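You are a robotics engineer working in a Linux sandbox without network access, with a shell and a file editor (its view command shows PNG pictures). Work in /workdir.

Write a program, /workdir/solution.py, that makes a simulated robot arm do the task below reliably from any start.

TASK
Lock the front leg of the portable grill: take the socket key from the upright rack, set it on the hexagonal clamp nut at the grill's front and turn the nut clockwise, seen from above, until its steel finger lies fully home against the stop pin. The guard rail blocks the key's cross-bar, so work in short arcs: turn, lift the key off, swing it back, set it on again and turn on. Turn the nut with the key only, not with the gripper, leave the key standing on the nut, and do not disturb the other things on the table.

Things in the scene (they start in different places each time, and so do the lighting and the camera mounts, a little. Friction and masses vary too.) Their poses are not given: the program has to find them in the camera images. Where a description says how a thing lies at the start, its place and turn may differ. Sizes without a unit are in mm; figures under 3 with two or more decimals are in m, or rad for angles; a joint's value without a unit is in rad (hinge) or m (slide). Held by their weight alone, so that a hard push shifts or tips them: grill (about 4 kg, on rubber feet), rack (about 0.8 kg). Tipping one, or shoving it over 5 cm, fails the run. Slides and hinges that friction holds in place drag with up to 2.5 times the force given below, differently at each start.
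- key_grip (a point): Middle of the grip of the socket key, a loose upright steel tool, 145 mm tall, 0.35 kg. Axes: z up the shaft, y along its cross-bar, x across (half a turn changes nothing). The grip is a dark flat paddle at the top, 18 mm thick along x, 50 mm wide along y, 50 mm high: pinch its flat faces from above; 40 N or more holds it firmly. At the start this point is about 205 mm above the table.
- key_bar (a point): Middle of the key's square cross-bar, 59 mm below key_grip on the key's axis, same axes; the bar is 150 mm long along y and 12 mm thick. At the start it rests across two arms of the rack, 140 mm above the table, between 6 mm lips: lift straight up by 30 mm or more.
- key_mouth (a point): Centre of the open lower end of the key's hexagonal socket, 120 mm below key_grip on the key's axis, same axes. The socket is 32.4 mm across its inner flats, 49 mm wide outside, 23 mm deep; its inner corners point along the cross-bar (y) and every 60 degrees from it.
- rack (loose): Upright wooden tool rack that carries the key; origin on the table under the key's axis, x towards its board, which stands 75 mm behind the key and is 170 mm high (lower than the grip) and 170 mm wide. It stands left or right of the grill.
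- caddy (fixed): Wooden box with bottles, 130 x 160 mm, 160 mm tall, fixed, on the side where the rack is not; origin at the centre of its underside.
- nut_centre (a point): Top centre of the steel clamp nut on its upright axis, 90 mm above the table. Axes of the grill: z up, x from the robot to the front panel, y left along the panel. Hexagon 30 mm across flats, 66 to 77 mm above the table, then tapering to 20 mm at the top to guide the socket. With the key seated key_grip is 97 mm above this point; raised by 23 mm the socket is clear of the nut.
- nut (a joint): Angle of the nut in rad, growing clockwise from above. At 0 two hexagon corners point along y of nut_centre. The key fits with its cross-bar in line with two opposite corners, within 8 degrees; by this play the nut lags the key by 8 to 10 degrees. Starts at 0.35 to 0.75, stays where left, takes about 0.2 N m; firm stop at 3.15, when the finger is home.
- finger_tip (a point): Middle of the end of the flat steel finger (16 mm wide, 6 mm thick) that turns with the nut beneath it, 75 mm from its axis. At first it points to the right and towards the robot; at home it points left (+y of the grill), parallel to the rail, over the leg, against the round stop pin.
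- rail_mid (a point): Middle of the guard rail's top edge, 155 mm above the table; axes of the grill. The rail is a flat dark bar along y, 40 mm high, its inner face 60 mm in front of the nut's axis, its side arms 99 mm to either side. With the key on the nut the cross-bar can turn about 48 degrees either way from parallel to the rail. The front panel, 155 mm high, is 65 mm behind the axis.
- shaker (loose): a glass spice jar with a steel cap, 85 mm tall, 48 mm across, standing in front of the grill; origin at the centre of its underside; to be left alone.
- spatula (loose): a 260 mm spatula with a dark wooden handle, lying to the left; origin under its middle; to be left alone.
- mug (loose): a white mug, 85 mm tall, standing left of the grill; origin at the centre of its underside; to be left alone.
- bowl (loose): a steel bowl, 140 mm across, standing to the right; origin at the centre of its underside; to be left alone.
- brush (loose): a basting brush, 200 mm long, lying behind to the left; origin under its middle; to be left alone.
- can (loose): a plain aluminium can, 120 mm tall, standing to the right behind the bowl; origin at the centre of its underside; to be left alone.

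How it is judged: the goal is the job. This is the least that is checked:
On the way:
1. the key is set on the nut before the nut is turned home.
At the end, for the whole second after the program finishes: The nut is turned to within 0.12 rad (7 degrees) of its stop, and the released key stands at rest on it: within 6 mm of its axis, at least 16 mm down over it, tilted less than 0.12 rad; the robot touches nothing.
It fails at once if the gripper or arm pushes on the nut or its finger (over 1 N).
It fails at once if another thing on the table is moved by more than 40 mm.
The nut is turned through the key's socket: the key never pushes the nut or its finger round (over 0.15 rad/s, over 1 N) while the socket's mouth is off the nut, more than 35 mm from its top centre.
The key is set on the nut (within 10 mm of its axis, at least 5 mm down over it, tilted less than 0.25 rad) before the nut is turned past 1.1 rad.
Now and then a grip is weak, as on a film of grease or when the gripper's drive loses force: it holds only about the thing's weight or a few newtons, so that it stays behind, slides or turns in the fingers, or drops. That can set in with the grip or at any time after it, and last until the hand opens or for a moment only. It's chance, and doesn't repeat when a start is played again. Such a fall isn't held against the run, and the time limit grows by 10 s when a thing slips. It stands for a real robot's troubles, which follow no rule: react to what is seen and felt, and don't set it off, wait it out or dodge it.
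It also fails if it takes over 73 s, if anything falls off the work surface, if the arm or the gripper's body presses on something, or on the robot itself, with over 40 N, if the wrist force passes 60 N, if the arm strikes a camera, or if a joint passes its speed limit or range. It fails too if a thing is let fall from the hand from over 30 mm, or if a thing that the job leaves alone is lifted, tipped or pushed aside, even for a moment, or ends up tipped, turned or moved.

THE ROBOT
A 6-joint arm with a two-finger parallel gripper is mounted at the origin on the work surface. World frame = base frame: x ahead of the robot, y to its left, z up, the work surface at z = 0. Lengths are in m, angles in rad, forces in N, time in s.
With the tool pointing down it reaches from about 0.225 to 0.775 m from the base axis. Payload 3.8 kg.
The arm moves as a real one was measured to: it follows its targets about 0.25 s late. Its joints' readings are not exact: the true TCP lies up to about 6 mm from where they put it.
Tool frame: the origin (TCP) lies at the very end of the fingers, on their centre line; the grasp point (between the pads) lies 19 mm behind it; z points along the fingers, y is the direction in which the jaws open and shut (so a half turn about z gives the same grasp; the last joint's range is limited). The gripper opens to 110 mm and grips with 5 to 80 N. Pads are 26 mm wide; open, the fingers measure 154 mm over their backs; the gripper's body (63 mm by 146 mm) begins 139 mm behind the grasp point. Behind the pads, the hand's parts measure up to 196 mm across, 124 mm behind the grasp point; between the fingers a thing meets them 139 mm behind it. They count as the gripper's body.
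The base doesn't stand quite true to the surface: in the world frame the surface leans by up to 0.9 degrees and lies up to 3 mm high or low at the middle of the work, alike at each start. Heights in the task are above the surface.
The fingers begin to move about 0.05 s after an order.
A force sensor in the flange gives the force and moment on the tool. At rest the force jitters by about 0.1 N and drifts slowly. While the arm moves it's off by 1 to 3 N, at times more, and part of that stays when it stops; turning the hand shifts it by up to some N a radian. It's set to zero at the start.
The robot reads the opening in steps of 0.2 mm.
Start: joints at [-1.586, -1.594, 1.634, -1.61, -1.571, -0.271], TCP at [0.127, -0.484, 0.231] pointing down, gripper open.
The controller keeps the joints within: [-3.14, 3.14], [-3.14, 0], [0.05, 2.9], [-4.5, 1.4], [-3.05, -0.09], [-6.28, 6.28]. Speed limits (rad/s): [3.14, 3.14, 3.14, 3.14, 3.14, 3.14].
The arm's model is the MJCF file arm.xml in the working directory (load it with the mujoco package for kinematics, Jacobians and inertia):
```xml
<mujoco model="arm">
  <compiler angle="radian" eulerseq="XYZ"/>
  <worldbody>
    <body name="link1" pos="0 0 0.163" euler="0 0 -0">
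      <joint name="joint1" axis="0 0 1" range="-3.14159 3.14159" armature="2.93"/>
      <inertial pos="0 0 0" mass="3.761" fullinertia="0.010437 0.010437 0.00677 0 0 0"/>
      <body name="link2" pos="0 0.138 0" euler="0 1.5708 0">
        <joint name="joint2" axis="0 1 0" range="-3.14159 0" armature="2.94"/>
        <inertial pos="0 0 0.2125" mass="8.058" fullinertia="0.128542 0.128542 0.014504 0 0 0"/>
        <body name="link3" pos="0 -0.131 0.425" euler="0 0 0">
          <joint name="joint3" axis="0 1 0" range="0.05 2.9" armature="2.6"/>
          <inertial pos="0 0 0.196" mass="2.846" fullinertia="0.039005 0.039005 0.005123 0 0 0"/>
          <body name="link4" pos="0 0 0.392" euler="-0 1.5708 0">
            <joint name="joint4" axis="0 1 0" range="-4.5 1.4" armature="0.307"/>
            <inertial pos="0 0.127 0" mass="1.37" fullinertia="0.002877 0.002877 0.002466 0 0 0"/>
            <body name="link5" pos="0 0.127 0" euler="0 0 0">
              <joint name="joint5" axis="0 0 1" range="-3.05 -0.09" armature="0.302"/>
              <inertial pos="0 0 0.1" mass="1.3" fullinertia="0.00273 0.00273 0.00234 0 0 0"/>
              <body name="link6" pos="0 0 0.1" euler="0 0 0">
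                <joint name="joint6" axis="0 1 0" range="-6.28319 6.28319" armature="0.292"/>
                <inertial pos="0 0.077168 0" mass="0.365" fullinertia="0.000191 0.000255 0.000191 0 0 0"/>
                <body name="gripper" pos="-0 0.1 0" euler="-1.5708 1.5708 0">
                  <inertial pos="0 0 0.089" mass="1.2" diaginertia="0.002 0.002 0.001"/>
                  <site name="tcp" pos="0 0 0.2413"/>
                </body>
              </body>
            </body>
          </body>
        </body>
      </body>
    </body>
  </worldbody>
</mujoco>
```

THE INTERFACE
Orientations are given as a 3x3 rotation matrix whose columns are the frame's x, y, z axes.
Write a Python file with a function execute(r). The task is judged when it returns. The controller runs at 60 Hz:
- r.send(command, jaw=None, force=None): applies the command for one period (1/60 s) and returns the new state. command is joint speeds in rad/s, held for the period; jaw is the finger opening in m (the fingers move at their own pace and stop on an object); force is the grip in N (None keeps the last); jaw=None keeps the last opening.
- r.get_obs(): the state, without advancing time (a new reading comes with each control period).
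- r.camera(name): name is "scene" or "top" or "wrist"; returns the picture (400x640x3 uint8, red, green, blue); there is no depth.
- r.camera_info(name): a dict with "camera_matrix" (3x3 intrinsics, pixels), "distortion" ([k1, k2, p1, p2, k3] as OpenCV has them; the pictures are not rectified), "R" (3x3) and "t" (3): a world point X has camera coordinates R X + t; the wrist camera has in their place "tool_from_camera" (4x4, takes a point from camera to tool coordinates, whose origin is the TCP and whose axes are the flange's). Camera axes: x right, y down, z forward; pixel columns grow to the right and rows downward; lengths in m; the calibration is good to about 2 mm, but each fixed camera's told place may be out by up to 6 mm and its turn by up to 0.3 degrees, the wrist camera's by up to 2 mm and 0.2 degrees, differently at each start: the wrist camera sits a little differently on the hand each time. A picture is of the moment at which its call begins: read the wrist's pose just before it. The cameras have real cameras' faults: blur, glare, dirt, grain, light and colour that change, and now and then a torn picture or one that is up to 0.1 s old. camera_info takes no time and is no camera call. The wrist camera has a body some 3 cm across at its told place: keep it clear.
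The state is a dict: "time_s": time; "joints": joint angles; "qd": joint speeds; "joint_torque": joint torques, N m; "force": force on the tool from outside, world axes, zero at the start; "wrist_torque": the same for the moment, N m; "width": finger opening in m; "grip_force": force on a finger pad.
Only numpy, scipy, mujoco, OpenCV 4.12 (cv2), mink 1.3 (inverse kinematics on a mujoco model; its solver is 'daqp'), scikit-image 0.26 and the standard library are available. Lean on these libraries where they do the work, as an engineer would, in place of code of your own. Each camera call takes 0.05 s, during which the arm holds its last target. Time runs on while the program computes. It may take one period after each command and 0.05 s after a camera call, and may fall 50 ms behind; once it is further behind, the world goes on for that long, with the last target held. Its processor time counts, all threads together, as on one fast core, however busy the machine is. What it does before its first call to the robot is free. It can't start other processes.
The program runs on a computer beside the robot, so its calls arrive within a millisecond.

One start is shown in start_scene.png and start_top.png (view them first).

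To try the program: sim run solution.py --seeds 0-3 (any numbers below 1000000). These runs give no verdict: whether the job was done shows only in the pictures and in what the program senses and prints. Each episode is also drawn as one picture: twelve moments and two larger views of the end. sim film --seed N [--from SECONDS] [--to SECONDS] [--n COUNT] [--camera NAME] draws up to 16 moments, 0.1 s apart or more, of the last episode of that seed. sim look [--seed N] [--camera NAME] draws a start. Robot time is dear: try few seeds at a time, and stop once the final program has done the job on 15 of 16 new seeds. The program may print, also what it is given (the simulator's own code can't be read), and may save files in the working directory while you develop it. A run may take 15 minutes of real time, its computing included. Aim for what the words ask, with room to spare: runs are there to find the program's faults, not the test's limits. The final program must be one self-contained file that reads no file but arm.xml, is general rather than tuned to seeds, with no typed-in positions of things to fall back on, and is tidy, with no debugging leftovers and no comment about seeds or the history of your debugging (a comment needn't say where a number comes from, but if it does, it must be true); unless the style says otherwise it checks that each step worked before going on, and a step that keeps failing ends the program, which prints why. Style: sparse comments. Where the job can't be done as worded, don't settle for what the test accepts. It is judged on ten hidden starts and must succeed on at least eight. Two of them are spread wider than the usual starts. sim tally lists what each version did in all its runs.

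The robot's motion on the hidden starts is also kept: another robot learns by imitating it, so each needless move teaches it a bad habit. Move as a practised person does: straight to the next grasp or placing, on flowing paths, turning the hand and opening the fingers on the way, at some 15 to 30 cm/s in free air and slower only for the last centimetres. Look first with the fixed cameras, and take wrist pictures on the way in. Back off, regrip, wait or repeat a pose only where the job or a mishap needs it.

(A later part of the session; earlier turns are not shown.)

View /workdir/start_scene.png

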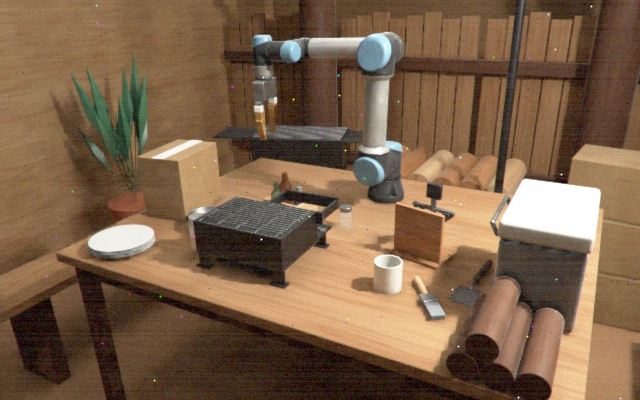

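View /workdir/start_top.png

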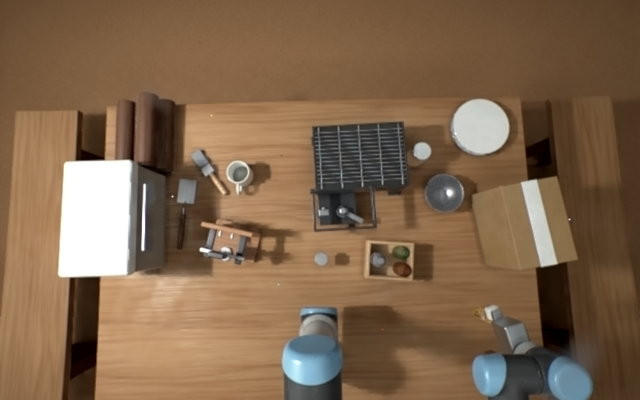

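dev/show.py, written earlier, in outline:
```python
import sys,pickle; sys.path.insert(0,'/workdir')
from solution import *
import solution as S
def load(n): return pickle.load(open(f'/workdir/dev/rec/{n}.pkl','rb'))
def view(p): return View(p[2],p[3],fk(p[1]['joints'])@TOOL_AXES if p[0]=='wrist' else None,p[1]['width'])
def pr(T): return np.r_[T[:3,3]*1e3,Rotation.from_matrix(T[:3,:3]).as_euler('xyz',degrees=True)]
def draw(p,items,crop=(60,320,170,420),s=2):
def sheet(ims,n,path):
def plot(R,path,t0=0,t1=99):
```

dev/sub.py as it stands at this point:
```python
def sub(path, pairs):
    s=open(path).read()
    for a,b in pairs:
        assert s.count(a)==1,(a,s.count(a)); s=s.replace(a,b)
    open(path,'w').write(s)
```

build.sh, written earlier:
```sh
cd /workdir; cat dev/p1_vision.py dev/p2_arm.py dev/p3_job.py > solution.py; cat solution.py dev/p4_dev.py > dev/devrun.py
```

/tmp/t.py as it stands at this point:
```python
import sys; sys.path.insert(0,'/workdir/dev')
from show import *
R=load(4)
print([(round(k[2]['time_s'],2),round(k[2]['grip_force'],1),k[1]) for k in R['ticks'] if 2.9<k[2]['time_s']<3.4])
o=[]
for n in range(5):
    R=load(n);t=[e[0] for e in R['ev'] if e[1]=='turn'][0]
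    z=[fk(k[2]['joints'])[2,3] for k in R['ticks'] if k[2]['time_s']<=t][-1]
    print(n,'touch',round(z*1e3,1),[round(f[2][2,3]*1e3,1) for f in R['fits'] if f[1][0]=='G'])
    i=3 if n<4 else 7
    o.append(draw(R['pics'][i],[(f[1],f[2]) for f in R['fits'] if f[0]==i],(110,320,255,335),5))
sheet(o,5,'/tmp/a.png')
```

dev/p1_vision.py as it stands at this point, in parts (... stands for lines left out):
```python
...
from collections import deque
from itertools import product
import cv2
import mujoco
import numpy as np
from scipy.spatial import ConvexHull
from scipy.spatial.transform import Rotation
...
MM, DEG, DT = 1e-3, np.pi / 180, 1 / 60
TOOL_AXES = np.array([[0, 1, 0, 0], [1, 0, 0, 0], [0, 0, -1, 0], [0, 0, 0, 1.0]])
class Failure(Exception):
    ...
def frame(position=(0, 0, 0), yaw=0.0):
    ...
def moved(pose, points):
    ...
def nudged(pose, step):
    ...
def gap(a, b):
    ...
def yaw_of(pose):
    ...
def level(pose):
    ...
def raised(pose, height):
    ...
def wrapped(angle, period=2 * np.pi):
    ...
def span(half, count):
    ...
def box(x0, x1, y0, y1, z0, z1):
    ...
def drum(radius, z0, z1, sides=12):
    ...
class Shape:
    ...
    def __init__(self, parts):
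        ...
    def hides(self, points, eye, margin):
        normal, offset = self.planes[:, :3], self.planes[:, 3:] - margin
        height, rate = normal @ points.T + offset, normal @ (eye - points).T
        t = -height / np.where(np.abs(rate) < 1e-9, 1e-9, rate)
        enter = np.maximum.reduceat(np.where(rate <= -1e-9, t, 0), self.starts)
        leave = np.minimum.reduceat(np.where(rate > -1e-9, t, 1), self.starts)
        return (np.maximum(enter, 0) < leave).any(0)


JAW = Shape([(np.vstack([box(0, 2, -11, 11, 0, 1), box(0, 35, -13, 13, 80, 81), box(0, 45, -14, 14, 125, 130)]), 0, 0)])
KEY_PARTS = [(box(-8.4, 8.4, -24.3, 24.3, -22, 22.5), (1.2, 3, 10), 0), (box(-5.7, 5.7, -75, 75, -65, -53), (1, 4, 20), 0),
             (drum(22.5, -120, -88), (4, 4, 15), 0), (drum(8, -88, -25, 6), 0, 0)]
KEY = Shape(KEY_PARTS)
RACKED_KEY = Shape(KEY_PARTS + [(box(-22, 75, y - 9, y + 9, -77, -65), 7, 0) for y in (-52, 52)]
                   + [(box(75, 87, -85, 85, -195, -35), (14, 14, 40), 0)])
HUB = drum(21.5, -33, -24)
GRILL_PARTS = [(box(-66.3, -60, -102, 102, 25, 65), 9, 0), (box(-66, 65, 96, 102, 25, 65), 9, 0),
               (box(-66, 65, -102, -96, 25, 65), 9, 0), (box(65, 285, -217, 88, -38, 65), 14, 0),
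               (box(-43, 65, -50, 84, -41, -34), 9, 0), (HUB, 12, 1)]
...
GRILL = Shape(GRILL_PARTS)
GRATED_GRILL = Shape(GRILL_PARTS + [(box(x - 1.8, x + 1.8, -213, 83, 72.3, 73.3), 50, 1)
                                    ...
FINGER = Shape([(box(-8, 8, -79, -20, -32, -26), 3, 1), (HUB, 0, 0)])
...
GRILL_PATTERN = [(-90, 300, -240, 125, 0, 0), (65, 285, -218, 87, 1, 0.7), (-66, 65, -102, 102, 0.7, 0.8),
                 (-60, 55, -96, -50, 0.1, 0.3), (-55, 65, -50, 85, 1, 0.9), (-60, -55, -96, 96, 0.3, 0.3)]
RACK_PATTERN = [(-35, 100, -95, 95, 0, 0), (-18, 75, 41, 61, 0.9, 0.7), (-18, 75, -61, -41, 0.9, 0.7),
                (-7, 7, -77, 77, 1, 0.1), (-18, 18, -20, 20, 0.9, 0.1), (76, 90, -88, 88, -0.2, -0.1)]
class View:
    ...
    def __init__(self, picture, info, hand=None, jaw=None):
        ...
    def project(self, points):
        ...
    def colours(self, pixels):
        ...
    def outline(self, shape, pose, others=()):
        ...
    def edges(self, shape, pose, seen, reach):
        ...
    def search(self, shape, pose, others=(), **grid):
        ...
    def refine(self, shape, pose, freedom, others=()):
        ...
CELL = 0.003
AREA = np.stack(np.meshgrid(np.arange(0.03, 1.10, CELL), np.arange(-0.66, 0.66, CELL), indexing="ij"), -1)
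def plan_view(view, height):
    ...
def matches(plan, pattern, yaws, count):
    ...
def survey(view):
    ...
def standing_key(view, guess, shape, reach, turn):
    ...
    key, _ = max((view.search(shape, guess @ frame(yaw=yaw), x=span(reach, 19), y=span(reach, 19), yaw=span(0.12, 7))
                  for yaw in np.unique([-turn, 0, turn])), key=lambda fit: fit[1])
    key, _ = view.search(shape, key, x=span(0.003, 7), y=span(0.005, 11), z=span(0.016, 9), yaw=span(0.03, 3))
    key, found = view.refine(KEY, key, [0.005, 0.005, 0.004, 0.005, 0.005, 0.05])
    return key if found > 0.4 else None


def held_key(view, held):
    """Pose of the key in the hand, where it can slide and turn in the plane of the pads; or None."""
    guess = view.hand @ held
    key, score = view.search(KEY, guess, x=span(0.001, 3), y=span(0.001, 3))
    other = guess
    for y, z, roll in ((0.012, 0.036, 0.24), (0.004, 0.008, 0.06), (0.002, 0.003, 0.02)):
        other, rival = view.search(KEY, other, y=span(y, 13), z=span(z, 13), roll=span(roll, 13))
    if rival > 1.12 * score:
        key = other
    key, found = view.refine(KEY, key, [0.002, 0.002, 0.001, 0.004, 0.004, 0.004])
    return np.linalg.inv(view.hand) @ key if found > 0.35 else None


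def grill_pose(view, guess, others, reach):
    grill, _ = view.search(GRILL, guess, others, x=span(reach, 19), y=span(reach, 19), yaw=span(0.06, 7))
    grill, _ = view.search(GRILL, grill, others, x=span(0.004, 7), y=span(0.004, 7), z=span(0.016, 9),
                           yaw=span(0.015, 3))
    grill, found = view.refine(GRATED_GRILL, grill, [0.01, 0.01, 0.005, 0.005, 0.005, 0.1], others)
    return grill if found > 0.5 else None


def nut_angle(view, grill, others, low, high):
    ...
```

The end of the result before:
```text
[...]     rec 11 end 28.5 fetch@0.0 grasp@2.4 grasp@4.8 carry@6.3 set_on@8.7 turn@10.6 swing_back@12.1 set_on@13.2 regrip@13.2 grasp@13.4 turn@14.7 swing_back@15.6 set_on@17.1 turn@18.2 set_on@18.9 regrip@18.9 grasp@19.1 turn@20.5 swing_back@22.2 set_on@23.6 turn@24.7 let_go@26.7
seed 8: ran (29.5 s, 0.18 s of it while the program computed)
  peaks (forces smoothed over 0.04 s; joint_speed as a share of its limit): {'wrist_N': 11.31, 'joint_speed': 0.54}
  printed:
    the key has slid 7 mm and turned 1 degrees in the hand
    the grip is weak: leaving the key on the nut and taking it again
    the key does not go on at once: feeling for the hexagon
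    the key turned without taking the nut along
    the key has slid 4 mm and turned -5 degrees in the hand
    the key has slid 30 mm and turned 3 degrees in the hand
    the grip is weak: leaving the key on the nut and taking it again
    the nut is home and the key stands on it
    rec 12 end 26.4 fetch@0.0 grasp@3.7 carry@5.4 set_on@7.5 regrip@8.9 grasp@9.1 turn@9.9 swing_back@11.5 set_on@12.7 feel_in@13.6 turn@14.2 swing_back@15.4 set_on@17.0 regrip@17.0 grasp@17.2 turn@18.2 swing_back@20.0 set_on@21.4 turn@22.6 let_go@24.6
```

```bash
cd /workdir; python dev/show.py 11 | cut -c1-120; cp /tmp/a.png /tmp/a1.png; cp /tmp/b.png /tmp/b1.png; python dev/show.py 12 7 19| cut -c1-120
```

View /tmp/a1.png

View /tmp/b.png

```text
1 2.42 KEY 0.70 [ 489.1 -252.6  201.6    0.1   -0.2   10.8] [  6.    3.1 -69.6   0.1  -0.2  -0.3]
2 2.67 KEY 0.77 [ 488.7 -251.5  199.1    0.    -0.2   11.1] [  1.4   2.3 -43.7   0.   -0.2   0. ]
3 3.39 KEY 0.75 [ 489.2 -251.4  194.9    0.    -0.    11. ] [ 0.5  0.1 12.7  0.  -0.1  0. ]
4 3.96 KEY 0.66 [ 489.2 -252.1  195.2    1.2   -0.1   11.1] [ 0.4 -0.5 -7.5  1.1 -0.1  0. ]
5 4.26 KEY 0.63 [ 489.2 -252.6  205.4    1.1   -0.1   11. ] [ 0.1 -0.8 -7.5  1.1 -0.1 -0. ]
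6 4.79 KEY 0.65 [ 490.  -253.4  202.4    0.1    0.1   10.8] [ 0.8 -2.4 -0.7  0.5  0.  -0.3]
7 5.04 KEY 0.74 [ 488.9 -253.7  202.5    0.1   -0.1   11.5] [-0.3 -2.1 -0.4  0.3 -0.2  0.4]
8 5.71 KEY 0.76 [ 490.  -251.2  194.6   -0.    -0.    11.4] [ 1.4  2.3 12.4  0.  -0.  -0. ]
9 6.28 KEY 0.80 [ 489.6 -251.2  215.6    0.1   -0.    11.4] [ 1.1  2.3 12.4  0.  -0.1 -0. ]
10 8.34 KEY 0.71 [487.7 123.  287.3  -0.1  -0.   15.9] [ 1.   1.6 13.  -0.1 -0.1  0. ]
10 8.34 GRATED 0.81 [492.1 128.6  92.8   0.1   0.   -5.2] 
10 8.34 FINGER 0.85 [492.1 128.6  92.8   0.1   0.1 -42.8] 
11 8.74 KEY 0.62 [488.5 127.3 238.6  -0.1   0.   16.1] [ 1.4  1.4 13.5 -0.1 -0.1  0. ]
11 8.74 GRATED 0.79 [491.9 128.5  92.4   0.2   0.1  -5.1] 
11 8.74 FINGER 0.80 [491.9 128.5  92.4   0.1   0.2 -42.8] 
12 12.56 KEY 0.62 [491.7 128.  189.7  -0.    0.1 -35.3] [-0.2  0.5 13.5 -0.1 -0.1  0. ]
12 12.56 GRATED 0.77 [491.3 127.5  90.4   0.1  -0.2  -5.3] 
12 12.56 FINGER 0.72 [491.3 127.5  90.4   0.2   0.1 -89. ] 
13 13.14 KEY 0.48 [489.6 119.3 169.2   9.4   0.1 -10.6] [ -0.6  -8.6 -25.1   9.2  -0.1  -0. ]
14 13.19 KEY 0.41 [490.3 119.2 169.2   9.4   0.   -6.2] [ -0.6  -8.6 -25.1   9.2  -0.1  -0. ]
15 13.43 KEY 0.66 [492.6 128.6 182.8   0.1   0.1  -8.9] [  0.6   0.8 -11.6   0.   -0.1 -13.8]
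16 13.68 KEY 0.71 [491.8 128.7 182.7   0.1  -0.  -20.4] [ -0.3   1.  -10.9  -0.   -0.2 -14. ]
17 14.66 KEY 0.65 [492.6 127.9 185.1   0.   -0.  -20.3] [ 1.  -0.4 23.2  0.  -0.  -0. ]
18 14.71 GRATED 0.77 [491.3 127.7  90.8   0.1  -0.1  -5.2] 
18 14.71 FINGER 0.87 [491.3 127.7  90.8   0.1   0.1 -81.7] 
19 16.16 KEY 0.70 [492.5 127.9 195.   -0.    0.1 -34.5] [ 1.1 -0.3 23.   0.   0.  -0. ]
19 16.16 GRATED 0.77 [491.3 127.6  90.5   0.1  -0.2  -5.3] 
19 16.16 FINGER 0.76 [491.3 127.6  90.5   0.2   0.1 -90.5] 
20 17.06 KEY 0.63 [492.3 127.7 212.3   0.1   0.   18.3] [ 1.2 -1.  22.5  0.1  0.  -0. ]
21 19.11 KEY 0.57 [492.6 128.9 183.9  -0.   -0.1  21.8] [ 1.   0.  20.3  0.1 -0.2 23.7]
22 19.36 KEY 0.76 [493.5 128.6 179.3  -0.   -0.   27.3] [ 1.7 -0.2 15.7  0.1 -0.1 33.1]
23 20.43 KEY 0.73 [493.  129.9 184.5  -0.    0.   27.3] [ 0.4  1.3 21.6 -0.  -0.   0. ]
24 20.48 GRATED 0.74 [492.  128.3  92.1   0.1   0.1  -5. ] 
24 20.48 FINGER 0.83 [492.  128.3  92.1  -0.1   0.1 -98.8] 
25 22.69 KEY 0.72 [493.4 127.9 194.1   0.    0.1 -34.5] [ 1.2  1.2 21.   0.  -0.   0.1]
25 22.69 GRATED 0.76 [491.4 127.5  90.3   0.1  -0.2  -5.3] 
25 22.69 FINGER 0.81 [ 491.4  127.5   90.3   -0.     0.2 -150.1] 
26 23.59 KEY 0.60 [492.1 128.6 212.3   0.    0.1  18.3] [ 1.2  1.4 21.3  0.  -0.   0.1]
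27 28.49 KEY 0.73 [492.4 128.8 183.    0.   -0.  -11.7] [  0.1   1.6 -58.2   0.1  -0.   -0.5]
1 3.67 KEY 0.71 [455.6 233.3 200.6   0.1  -0.  -12.5] [  6.9   8.9 -72.4   0.1   0.   -0.9]
2 3.92 KEY 0.69 [455.5 233.3 201.1   0.1  -0.  -12.5] [  6.    3.9 -44.    0.1  -0.   -0.7]
3 4.80 KEY 0.62 [456.3 232.8 202.1   0.1   0.  -12.5] [ 0.9 -0.4 21.4  0.   0.1 -0. ]
4 5.37 KEY 0.56 [456.6 233.  222.8   0.1   0.2 -12.5] [ 1.1 -0.  20.9  0.1  0.1 -0. ]
5 7.17 KEY 0.62 [482.2 -67.1 279.5   1.    0.1  33.8] [ 1.1 -1.4 14.3  1.1  0.2 -0. ]
5 7.17 GRATED 0.81 [485.7 -68.   91.6   0.   -0.    6.1] 
5 7.17 FINGER 1.00 [485.7 -68.   91.6   0.   -0.  -26.1] 
6 7.52 KEY 0.69 [482.6 -71.1 237.2   1.    0.1  34.5] [ 1.2 -1.4 14.3  1.1  0.2 -0. ]
6 7.52 GRATED 0.77 [485.5 -68.   91.1   0.    0.    6.2] 
6 7.52 FINGER 0.98 [485.5 -68.   91.1   0.    0.  -26.1] 
7 9.07 KEY 0.68 [485.3 -68.3 183.1   0.1  -0.1  34.2] [ 0.9 -1.6 14.2  1.2  0.1  0.3]
8 9.32 KEY 0.66 [484.8 -68.2 183.    0.   -0.1  34.4] [ 0.5 -1.2 13.1  1.   0.   0.5]
9 9.83 KEY 0.69 [485.6 -67.3 182.7  -0.1   0.   34.3] [ 1.2  0.4 19.8 -0.   0.  -0. ]
10 9.88 GRATED 0.72 [485.2 -68.5  90.8   0.1   0.1   6.4] 
10 9.88 FINGER 0.98 [485.2 -68.5  90.8   0.    0.1 -26.3] 
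11 12.03 KEY 0.75 [486.3 -68.7 191.5   0.1  -0.  -24.7] [ 1.6  0.2 19.2  0.  -0.   0. ]
11 12.03 GRATED 0.78 [484.7 -69.4  92.2   0.1  -0.3   7.4] 
11 12.03 FINGER 0.76 [484.7 -69.4  92.2   0.3   0.  -76.5] 
12 12.72 KEY 0.67 [485.5 -68.  209.7   0.1   0.    5.5] [ 1.4  0.3 19.1  0.1 -0.  -0. ]
13 15.77 KEY 0.73 [486.8 -68.7 191.9  -0.    0.  -30.9] [ 1.6  0.2 19.   0.1 -0.1  0. ]
13 15.77 GRATED 0.73 [484.5 -69.5  90.   -0.   -0.2   6.1] 
13 15.77 FINGER 0.76 [484.5 -69.5  90.    0.2  -0.  -77.6] 
14 16.68 KEY 0.57 [483.7 -64.1 208.3  -4.6   0.   31.2] [ 1.8  4.7 15.4 -4.6 -0.1  0. ]
15 17.02 KEY 0.65 [484.2 -67.5 176.9  -1.6   0.   41.5] [  1.1   1.5 -14.9  -1.5  -0.1   0. ]
16 17.25 KEY 0.81 [485.5 -68.8 183.4  -0.   -0.1  41.2] [ 1.1 -0.3 -8.3  0.  -0.2 -1.1]
17 17.50 KEY 0.79 [485.6 -68.9 183.2   0.   -0.1  41.3] [ 1.  -0.4 -7.7  0.1 -0.2 -1.1]
18 18.20 KEY 0.80 [486.3 -67.9 183.9  -0.   -0.   41.3] [ 1.2  0.3 20.8  0.  -0.  -0. ]
19 18.25 GRATED 0.70 [485.3 -68.4  90.9   0.    0.1   6.4] 
19 18.25 FINGER 0.85 [485.3 -68.4  90.9  -0.1   0.  -77.8] 
20 20.52 KEY 0.69 [486.4 -68.2 193.7  -0.1  -0.  -24.2] [ 1.3  0.9 21.1 -0.  -0.1  0. ]
20 20.52 GRATED 0.79 [484.7 -69.5  92.2   0.1  -0.3   7.5] 
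20 20.52 FINGER 0.95 [ 484.7  -69.5   92.2    0.1    0.3 -137.8] 
21 21.43 KEY 0.72 [485.7 -68.2 211.1   0.1   0.   29.4] [ 1.3  0.5 20.8  0.  -0.1  0. ]
22 26.35 KEY 0.77 [485.5 -68.3 186.2  -0.   -0.1  -2.4] [ -0.2   0.6 -55.    0.   -0.2  -0.9]
```

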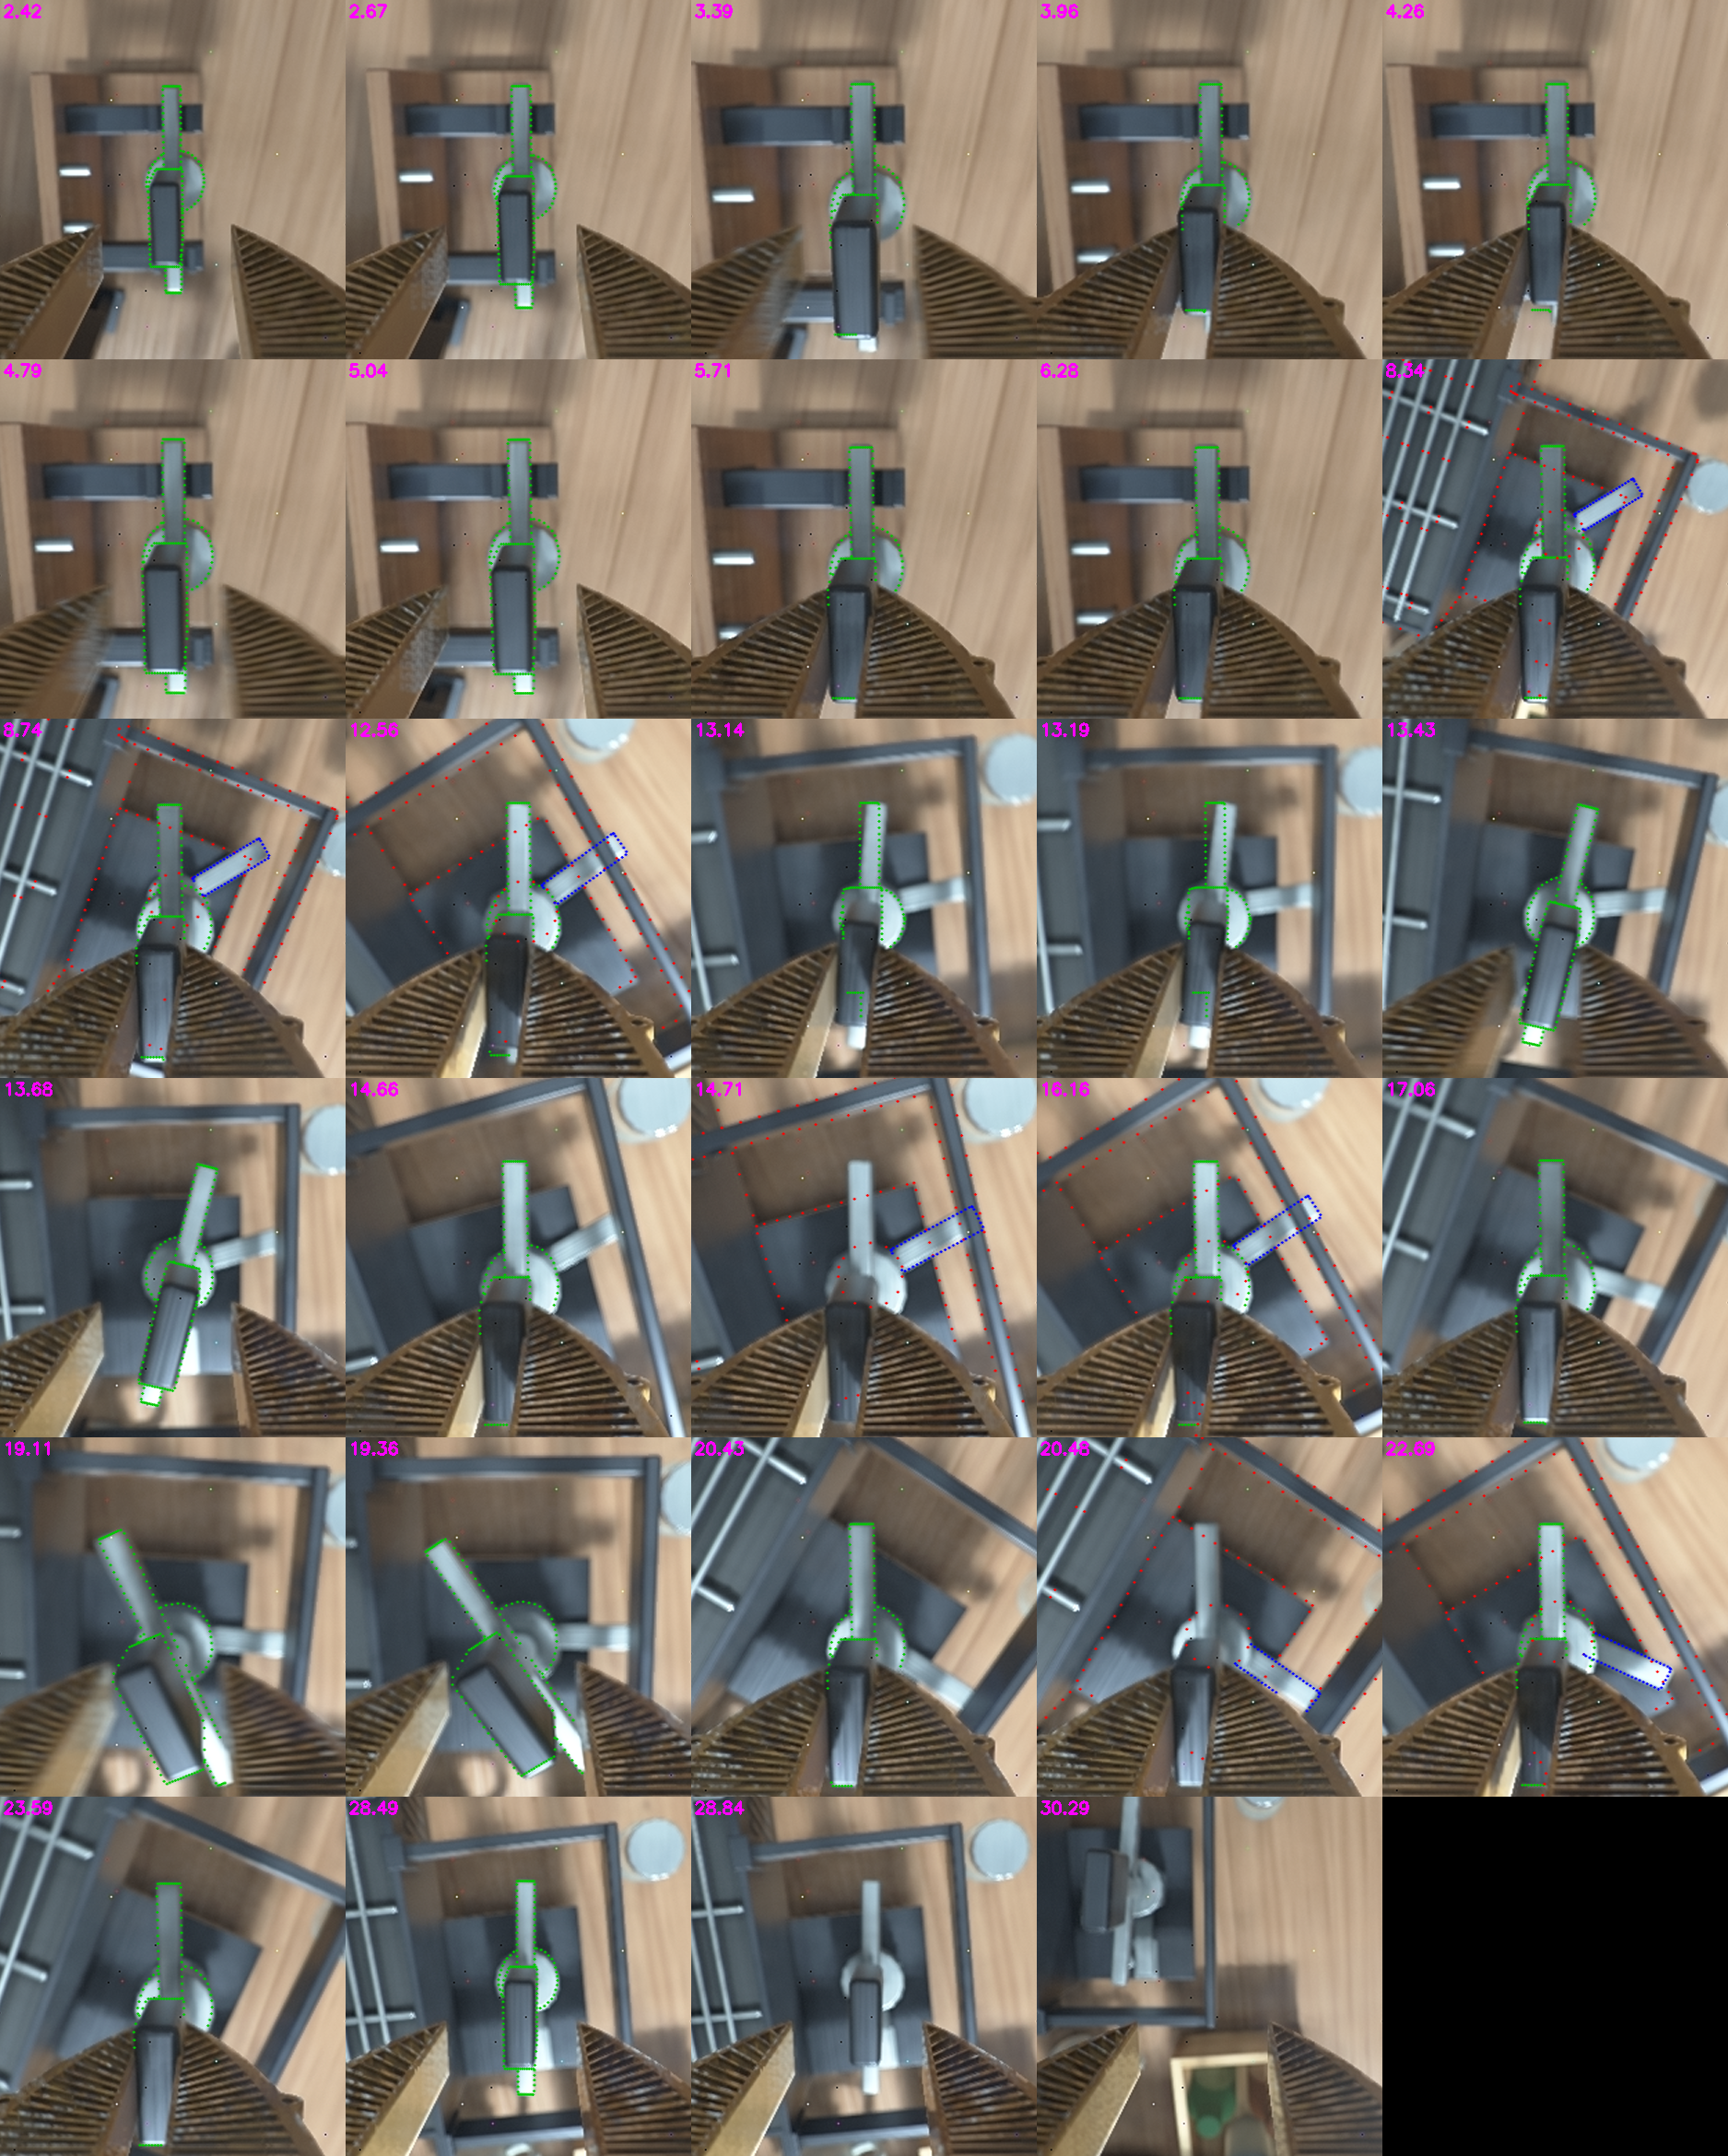

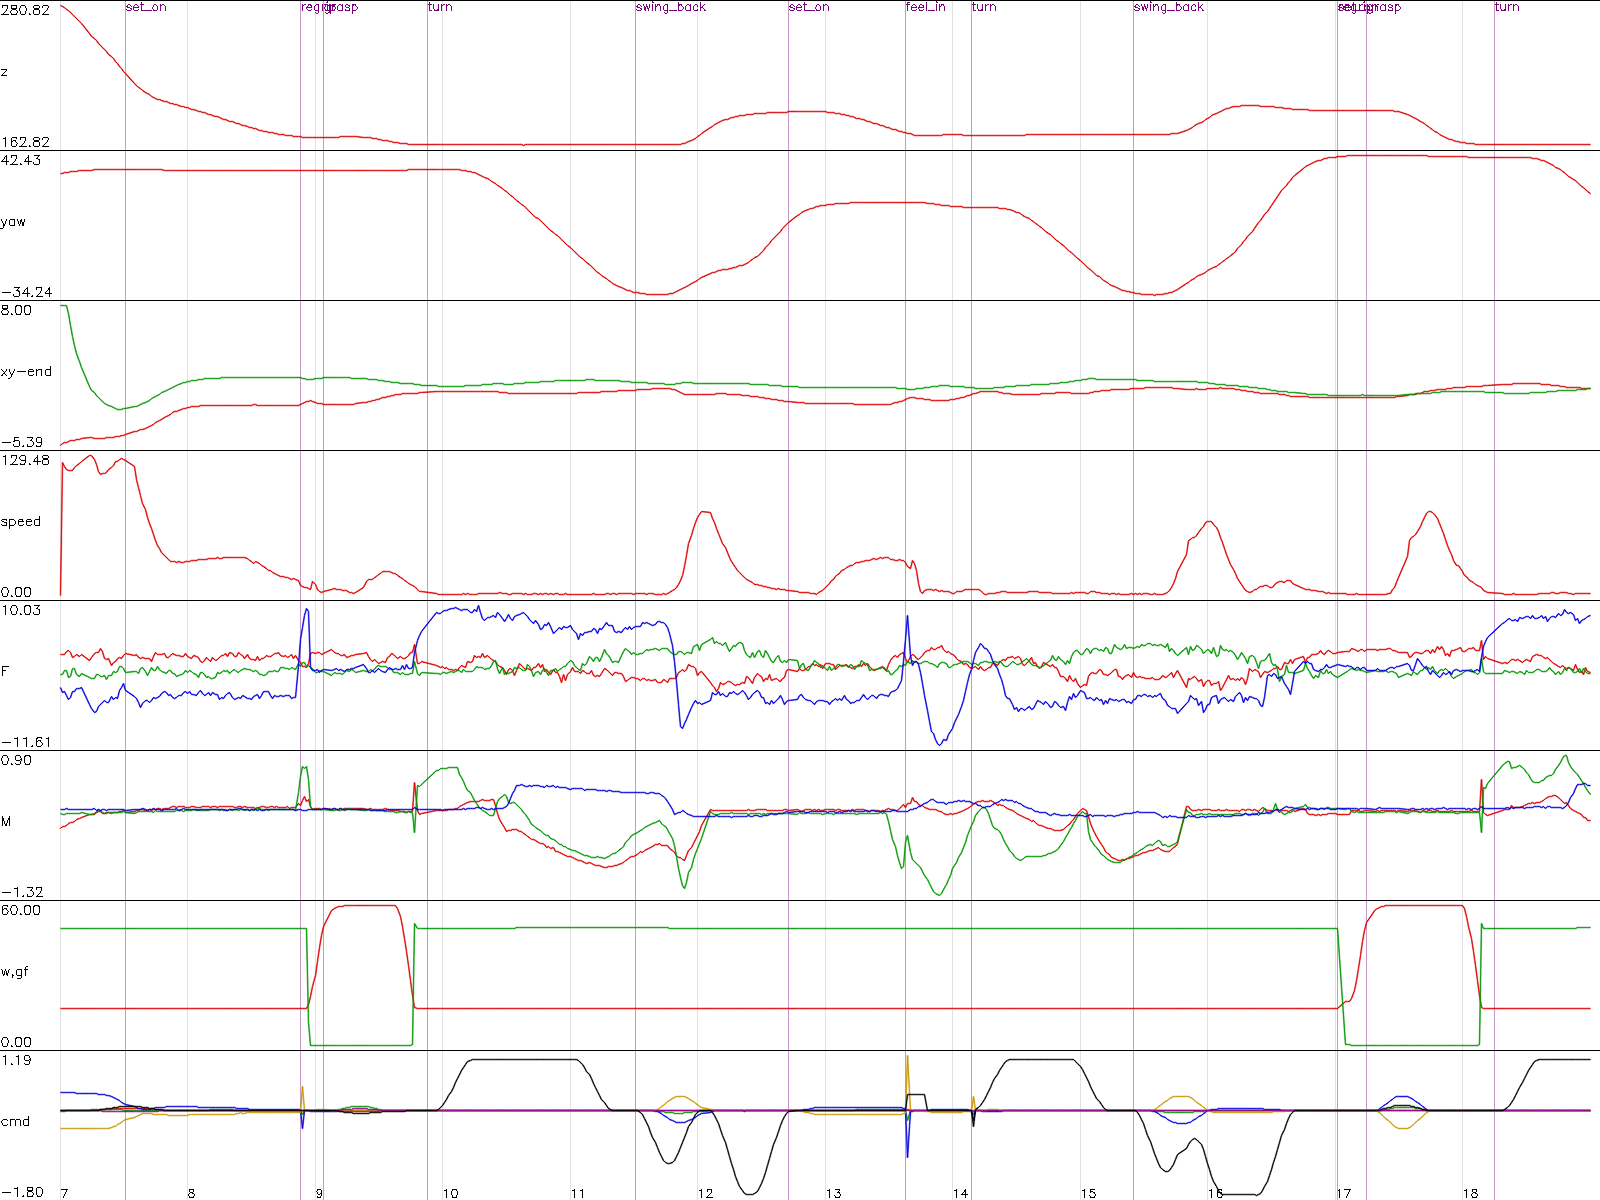

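```bash
cd /workdir; cat > /tmp/t.py <<'E'
import sys; sys.path.insert(0,'/workdir/dev')
from show import *
o=[]
for n,i in ((11,8),(11,17),(11,12),(9,3),(7,3),(8,3),(10,3),(12,14)):
    R=load(n);f=[f for f in R['fits'] if f[0]==i][0];v=view(R['pics'][i])
    o.append(draw(R['pics'][i],[(f[1],f[2])],(110,325,258,322),4))
    h=np.linalg.inv(v.hand)@f[2];print(n,i,pr(h)[:3],[round(v.search(KEY,v.hand@frame((h[0,3],h[1,3],z*MM)),x=span(.001,5),y=span(.002,9))[1]*100) for z in range(8,30,2)])
sheet(o,8,'/tmp/a.png')
E
python /tmp/t.py
```

View /tmp/a.png

```text
11 8 [ 1.4  2.3 12.4] [38, 41, 42, 42, 41, 40, 39, 38, 36, 35, 34]
11 17 [ 1.  -0.4 23.2] [41, 42, 43, 44, 45, 46, 47, 47, 46, 46, 46]
11 12 [-0.2  0.5 13.5] [51, 50, 49, 47, 47, 45, 44, 43, 42, 41, 41]
9 3 [ 0.9  0.3 15. ] [33, 34, 37, 37, 38, 37, 37, 35, 33, 32, 32]
7 3 [ 0.8  0.5 17.2] [49, 51, 52, 55, 55, 56, 55, 54, 54, 52, 48]
8 3 [ 0.7 -2.8 25.7] [39, 39, 40, 42, 43, 44, 45, 47, 47, 47, 44]
10 3 [ 0.2  0.2 18.1] [39, 40, 42, 44, 44, 44, 42, 41, 40, 39, 39]
12 14 [ 1.8  4.7 15.4] [42, 41, 40, 40, 41, 42, 43, 41, 37, 33, 31]
```

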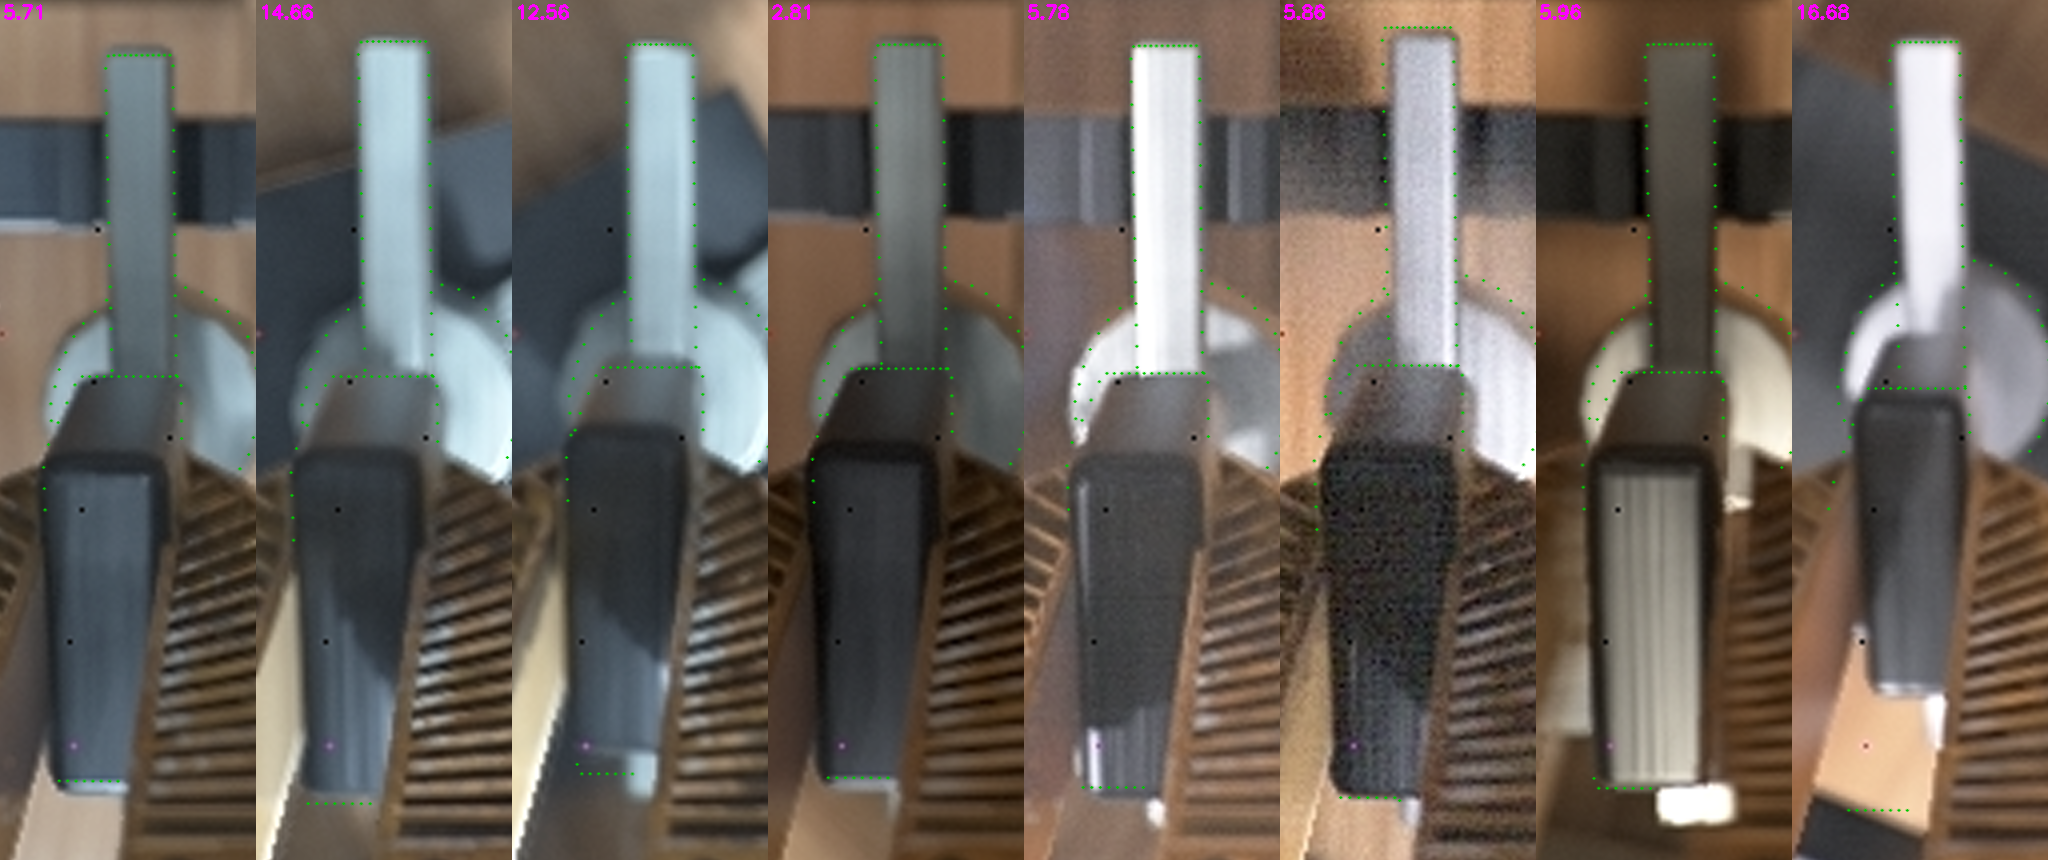

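```bash
cd /workdir; python - <<'E'
import sys; sys.path.insert(0,'dev')
from sub import sub
s=open('dev/p1_vision.py').read()
a=s.index('def held_key'); b=s.index('def grill_pose')
s=s[:a]+'''def gripped_key(view, guess):
    """Pose of the key in the hand just after the jaws have centred it."""
    key, _ = view.search(KEY, guess, x=span(0.005, 21), y=span(0.001, 3))
    key, _ = view.refine(KEY, key, [0.003, 0.0003, 0.0004, 0.002, 0.002, 0.002])
    return np.linalg.inv(view.hand) @ key


def slipped_key(view, held):
    """The key's new pose in the hand if it has clearly slid or turned between the pads, else None."""
    guess = view.hand @ held
    guess, score = view.search(KEY, guess, x=span(0.0015, 7), y=span(0.0015, 5), z=span(0.003, 5), roll=span(0.015, 3))
    key, _ = max((view.search(KEY, raised(guess, -drop), y=span(0.006, 13), z=span(0.006, 7), roll=span(0.18, 19))
                  for drop in (0, 0.013, 0.026, 0.039)), key=lambda fit: fit[1])
    key, rival = view.search(KEY, key, x=span(0.0015, 7), y=span(0.0015, 5), z=span(0.003, 5), roll=span(0.015, 3))
    change = gap(view.hand @ held, key)
    view.dbg = score, rival, change
    if rival > 1.1 * score and (np.linalg.norm(change[1:3]) > 0.006 or abs(change[3]) > 3 * DEG):
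        return np.linalg.inv(view.hand) @ key
    return None


'''+s[b:]
open('dev/p1_vision.py','w').write(s)
sub('dev/p1_vision.py',[("             (drum(22.5","             (box(-7, 7, -24.5, -20, 19, 20), (1.2, 20, 20), 0), (drum(22.5")])
E
sh dev/build.sh
cat > dev/t_held.py <<'E'
import sys,time; sys.path.insert(0,'/workdir/dev')
from show import *
for n in range(13):
    R=load(n);held=None;last=None;out=[]
    for i,p in enumerate(R['pics']):
        if p[0]!='wrist':continue
        v=view(p);K=[f for f in R['fits'] if f[0]==i and f[1]=='KEY']
        if p[1]['width']>.03:
            held=None
            if K and K[0][3]>.4: last=level(K[0][2])
            continue
        if held is None:
            g=v.hand@frame((0,0,0.021 if n>4 else .023));held=gripped_key(v,g);out.append('G%s'%pr(held)[:3]);continue
        t=time.process_time();s=slipped_key(v,held);a,b,c=v.dbg;t=time.process_time()-t
        out.append('%s%.2f(%.0f,%.0f,%.0f)'%('**%d:'%i if s is not None else '',b/a,c[1]*1e3,c[2]*1e3,c[3]/DEG))
        if s is not None: held=s
    print(n,' '.join(out),'%.3f'%t)
E
OMP_NUM_THREADS=1 python dev/t_held.py
```

```text
0 G[ 0.4 -1.1 22.9] 0.99(1,-3,0) 1.01(2,-7,-1) 1.00(4,-7,-4) 1.01(0,-2,0) 1.04(2,-10,-2) 1.01(1,-2,-0) 1.03(3,-6,-3) 1.00(0,-1,0) 0.99(0,-1,-0) 0.99(0,-1,-0) 0.99(1,-3,-1) 1.00(0,-1,0) 0.99(1,-3,-1) 0.99(1,-3,-1) 0.026
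1 G[ 0.3 -1.  23. ] 1.00(0,-2,1) 1.04(0,-3,0) 1.00(-0,-0,1) 0.99(-0,-3,-1) 1.01(0,-3,-0) 1.00(1,-4,-1) 1.02(0,-3,-1) 0.022
2 G[ 0.3 -0.9 23. ] 1.02(0,-7,-0) 1.00(-1,-4,-0) 1.00(-1,-3,1) 1.00(-0,-3,1) 1.02(1,-10,-1) 1.00(-0,-3,1) 1.01(0,-6,-1) 0.020
3 G[ 2.4 -1.  23. ] 0.97(2,-4,0) 0.99(1,-2,-0) 0.98(1,-4,0) 1.00(1,-2,-0) 0.98(1,-2,1) 1.00(1,-2,-0) 0.98(1,-3,0) 0.019
4 G[-0.2 -1.  23. ] 1.01(1,-5,-0) G[ 0.3 -1.1 23. ] 1.00(1,-3,0) 1.02(0,0,1) 1.01(1,-4,0) 0.99(1,-3,0) 1.00(2,-10,-2) 0.99(1,-5,0) 1.01(1,-4,0) 0.017
5 G[-0.1 -1.1 20.8] 1.00(-0,-0,0) 1.00(-1,1,1) 1.01(0,-1,0) 0.99(-2,4,2) 1.01(1,-5,-1) 1.00(-1,3,-0) 1.01(1,-5,-1) 0.019
6 G[ 0.4 -0.2 21. ] 0.99(0,-2,-0) 1.01(0,0,-0) 1.01(0,-2,-1) 1.01(-1,2,-0) 1.01(0,0,-0) 0.99(1,-6,-1) 1.01(0,0,-0) 0.016
7 G[ 0.4  0.2 21. ] 1.00(1,-4,-0) 1.00(0,0,0) 1.01(2,-6,-1) 0.99(-1,3,1) 1.01(-2,4,2) 0.99(-1,3,2) 1.01(-1,2,1) 0.017
8 G[ 0.7 -0.9 21. ] 0.99(0,0,0) 1.00(-1,3,1) 0.99(-1,5,1) 0.99(0,-0,0) 1.01(-4,7,3) 1.00(-2,4,2) 1.00(-3,7,3) 0.018
9 G[ 0.7 -1.1 21. ] 1.01(2,-6,0) 1.03(0,-1,0) 1.02(0,-1,-0) 1.01(0,0,0) 1.01(0,-2,-0) 1.01(0,0,0) 1.02(0,0,0) 0.023
10 G[ 0.1 -1.  21. ] 1.00(2,-3,0) 1.01(2,-9,-1) 1.01(1,-5,-1) 1.00(2,-3,-0) 1.00(-1,6,2) 0.97(-0,-0,-1) 1.00(2,2,-1) 0.021
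11 G[ 0.  -1.1 21. ] **4:1.17(0,-23,1) 1.02(-1,-9,-1) G[ 1.  0. 21.] 1.02(2,-9,-1) 1.00(-0,0,1) 1.01(1,-3,0) **12:1.18(0,-11,-0) **13:1.44(-0,-20,2) 0.99(-0,-1,-1) G[ 1.2 -0.2 20.9] 0.99(-0,-0,0) 0.99(-1,2,1) 1.00(-0,1,0) G[ 0.5  1.2 21.2] 0.99(0,0,-0) 0.99(0,-0,-0) 1.02(0,0,0) 0.021
12 G[ 1. -1. 21.] 1.00(0,2,-0) 1.07(-0,-7,1) 1.07(0,-7,1) G[ 1.1  0.1 21. ] 0.99(1,-3,-0) 1.00(0,-0,-0) 1.00(-0,5,1) 1.01(0,-0,-0) **14:1.17(-1,-29,0) 1.03(1,-2,-1) G[ 1.2  0.1 21. ] 1.00(1,-2,-0) 1.00(2,-5,-1) 1.00(2,-9,-2) 0.020
```

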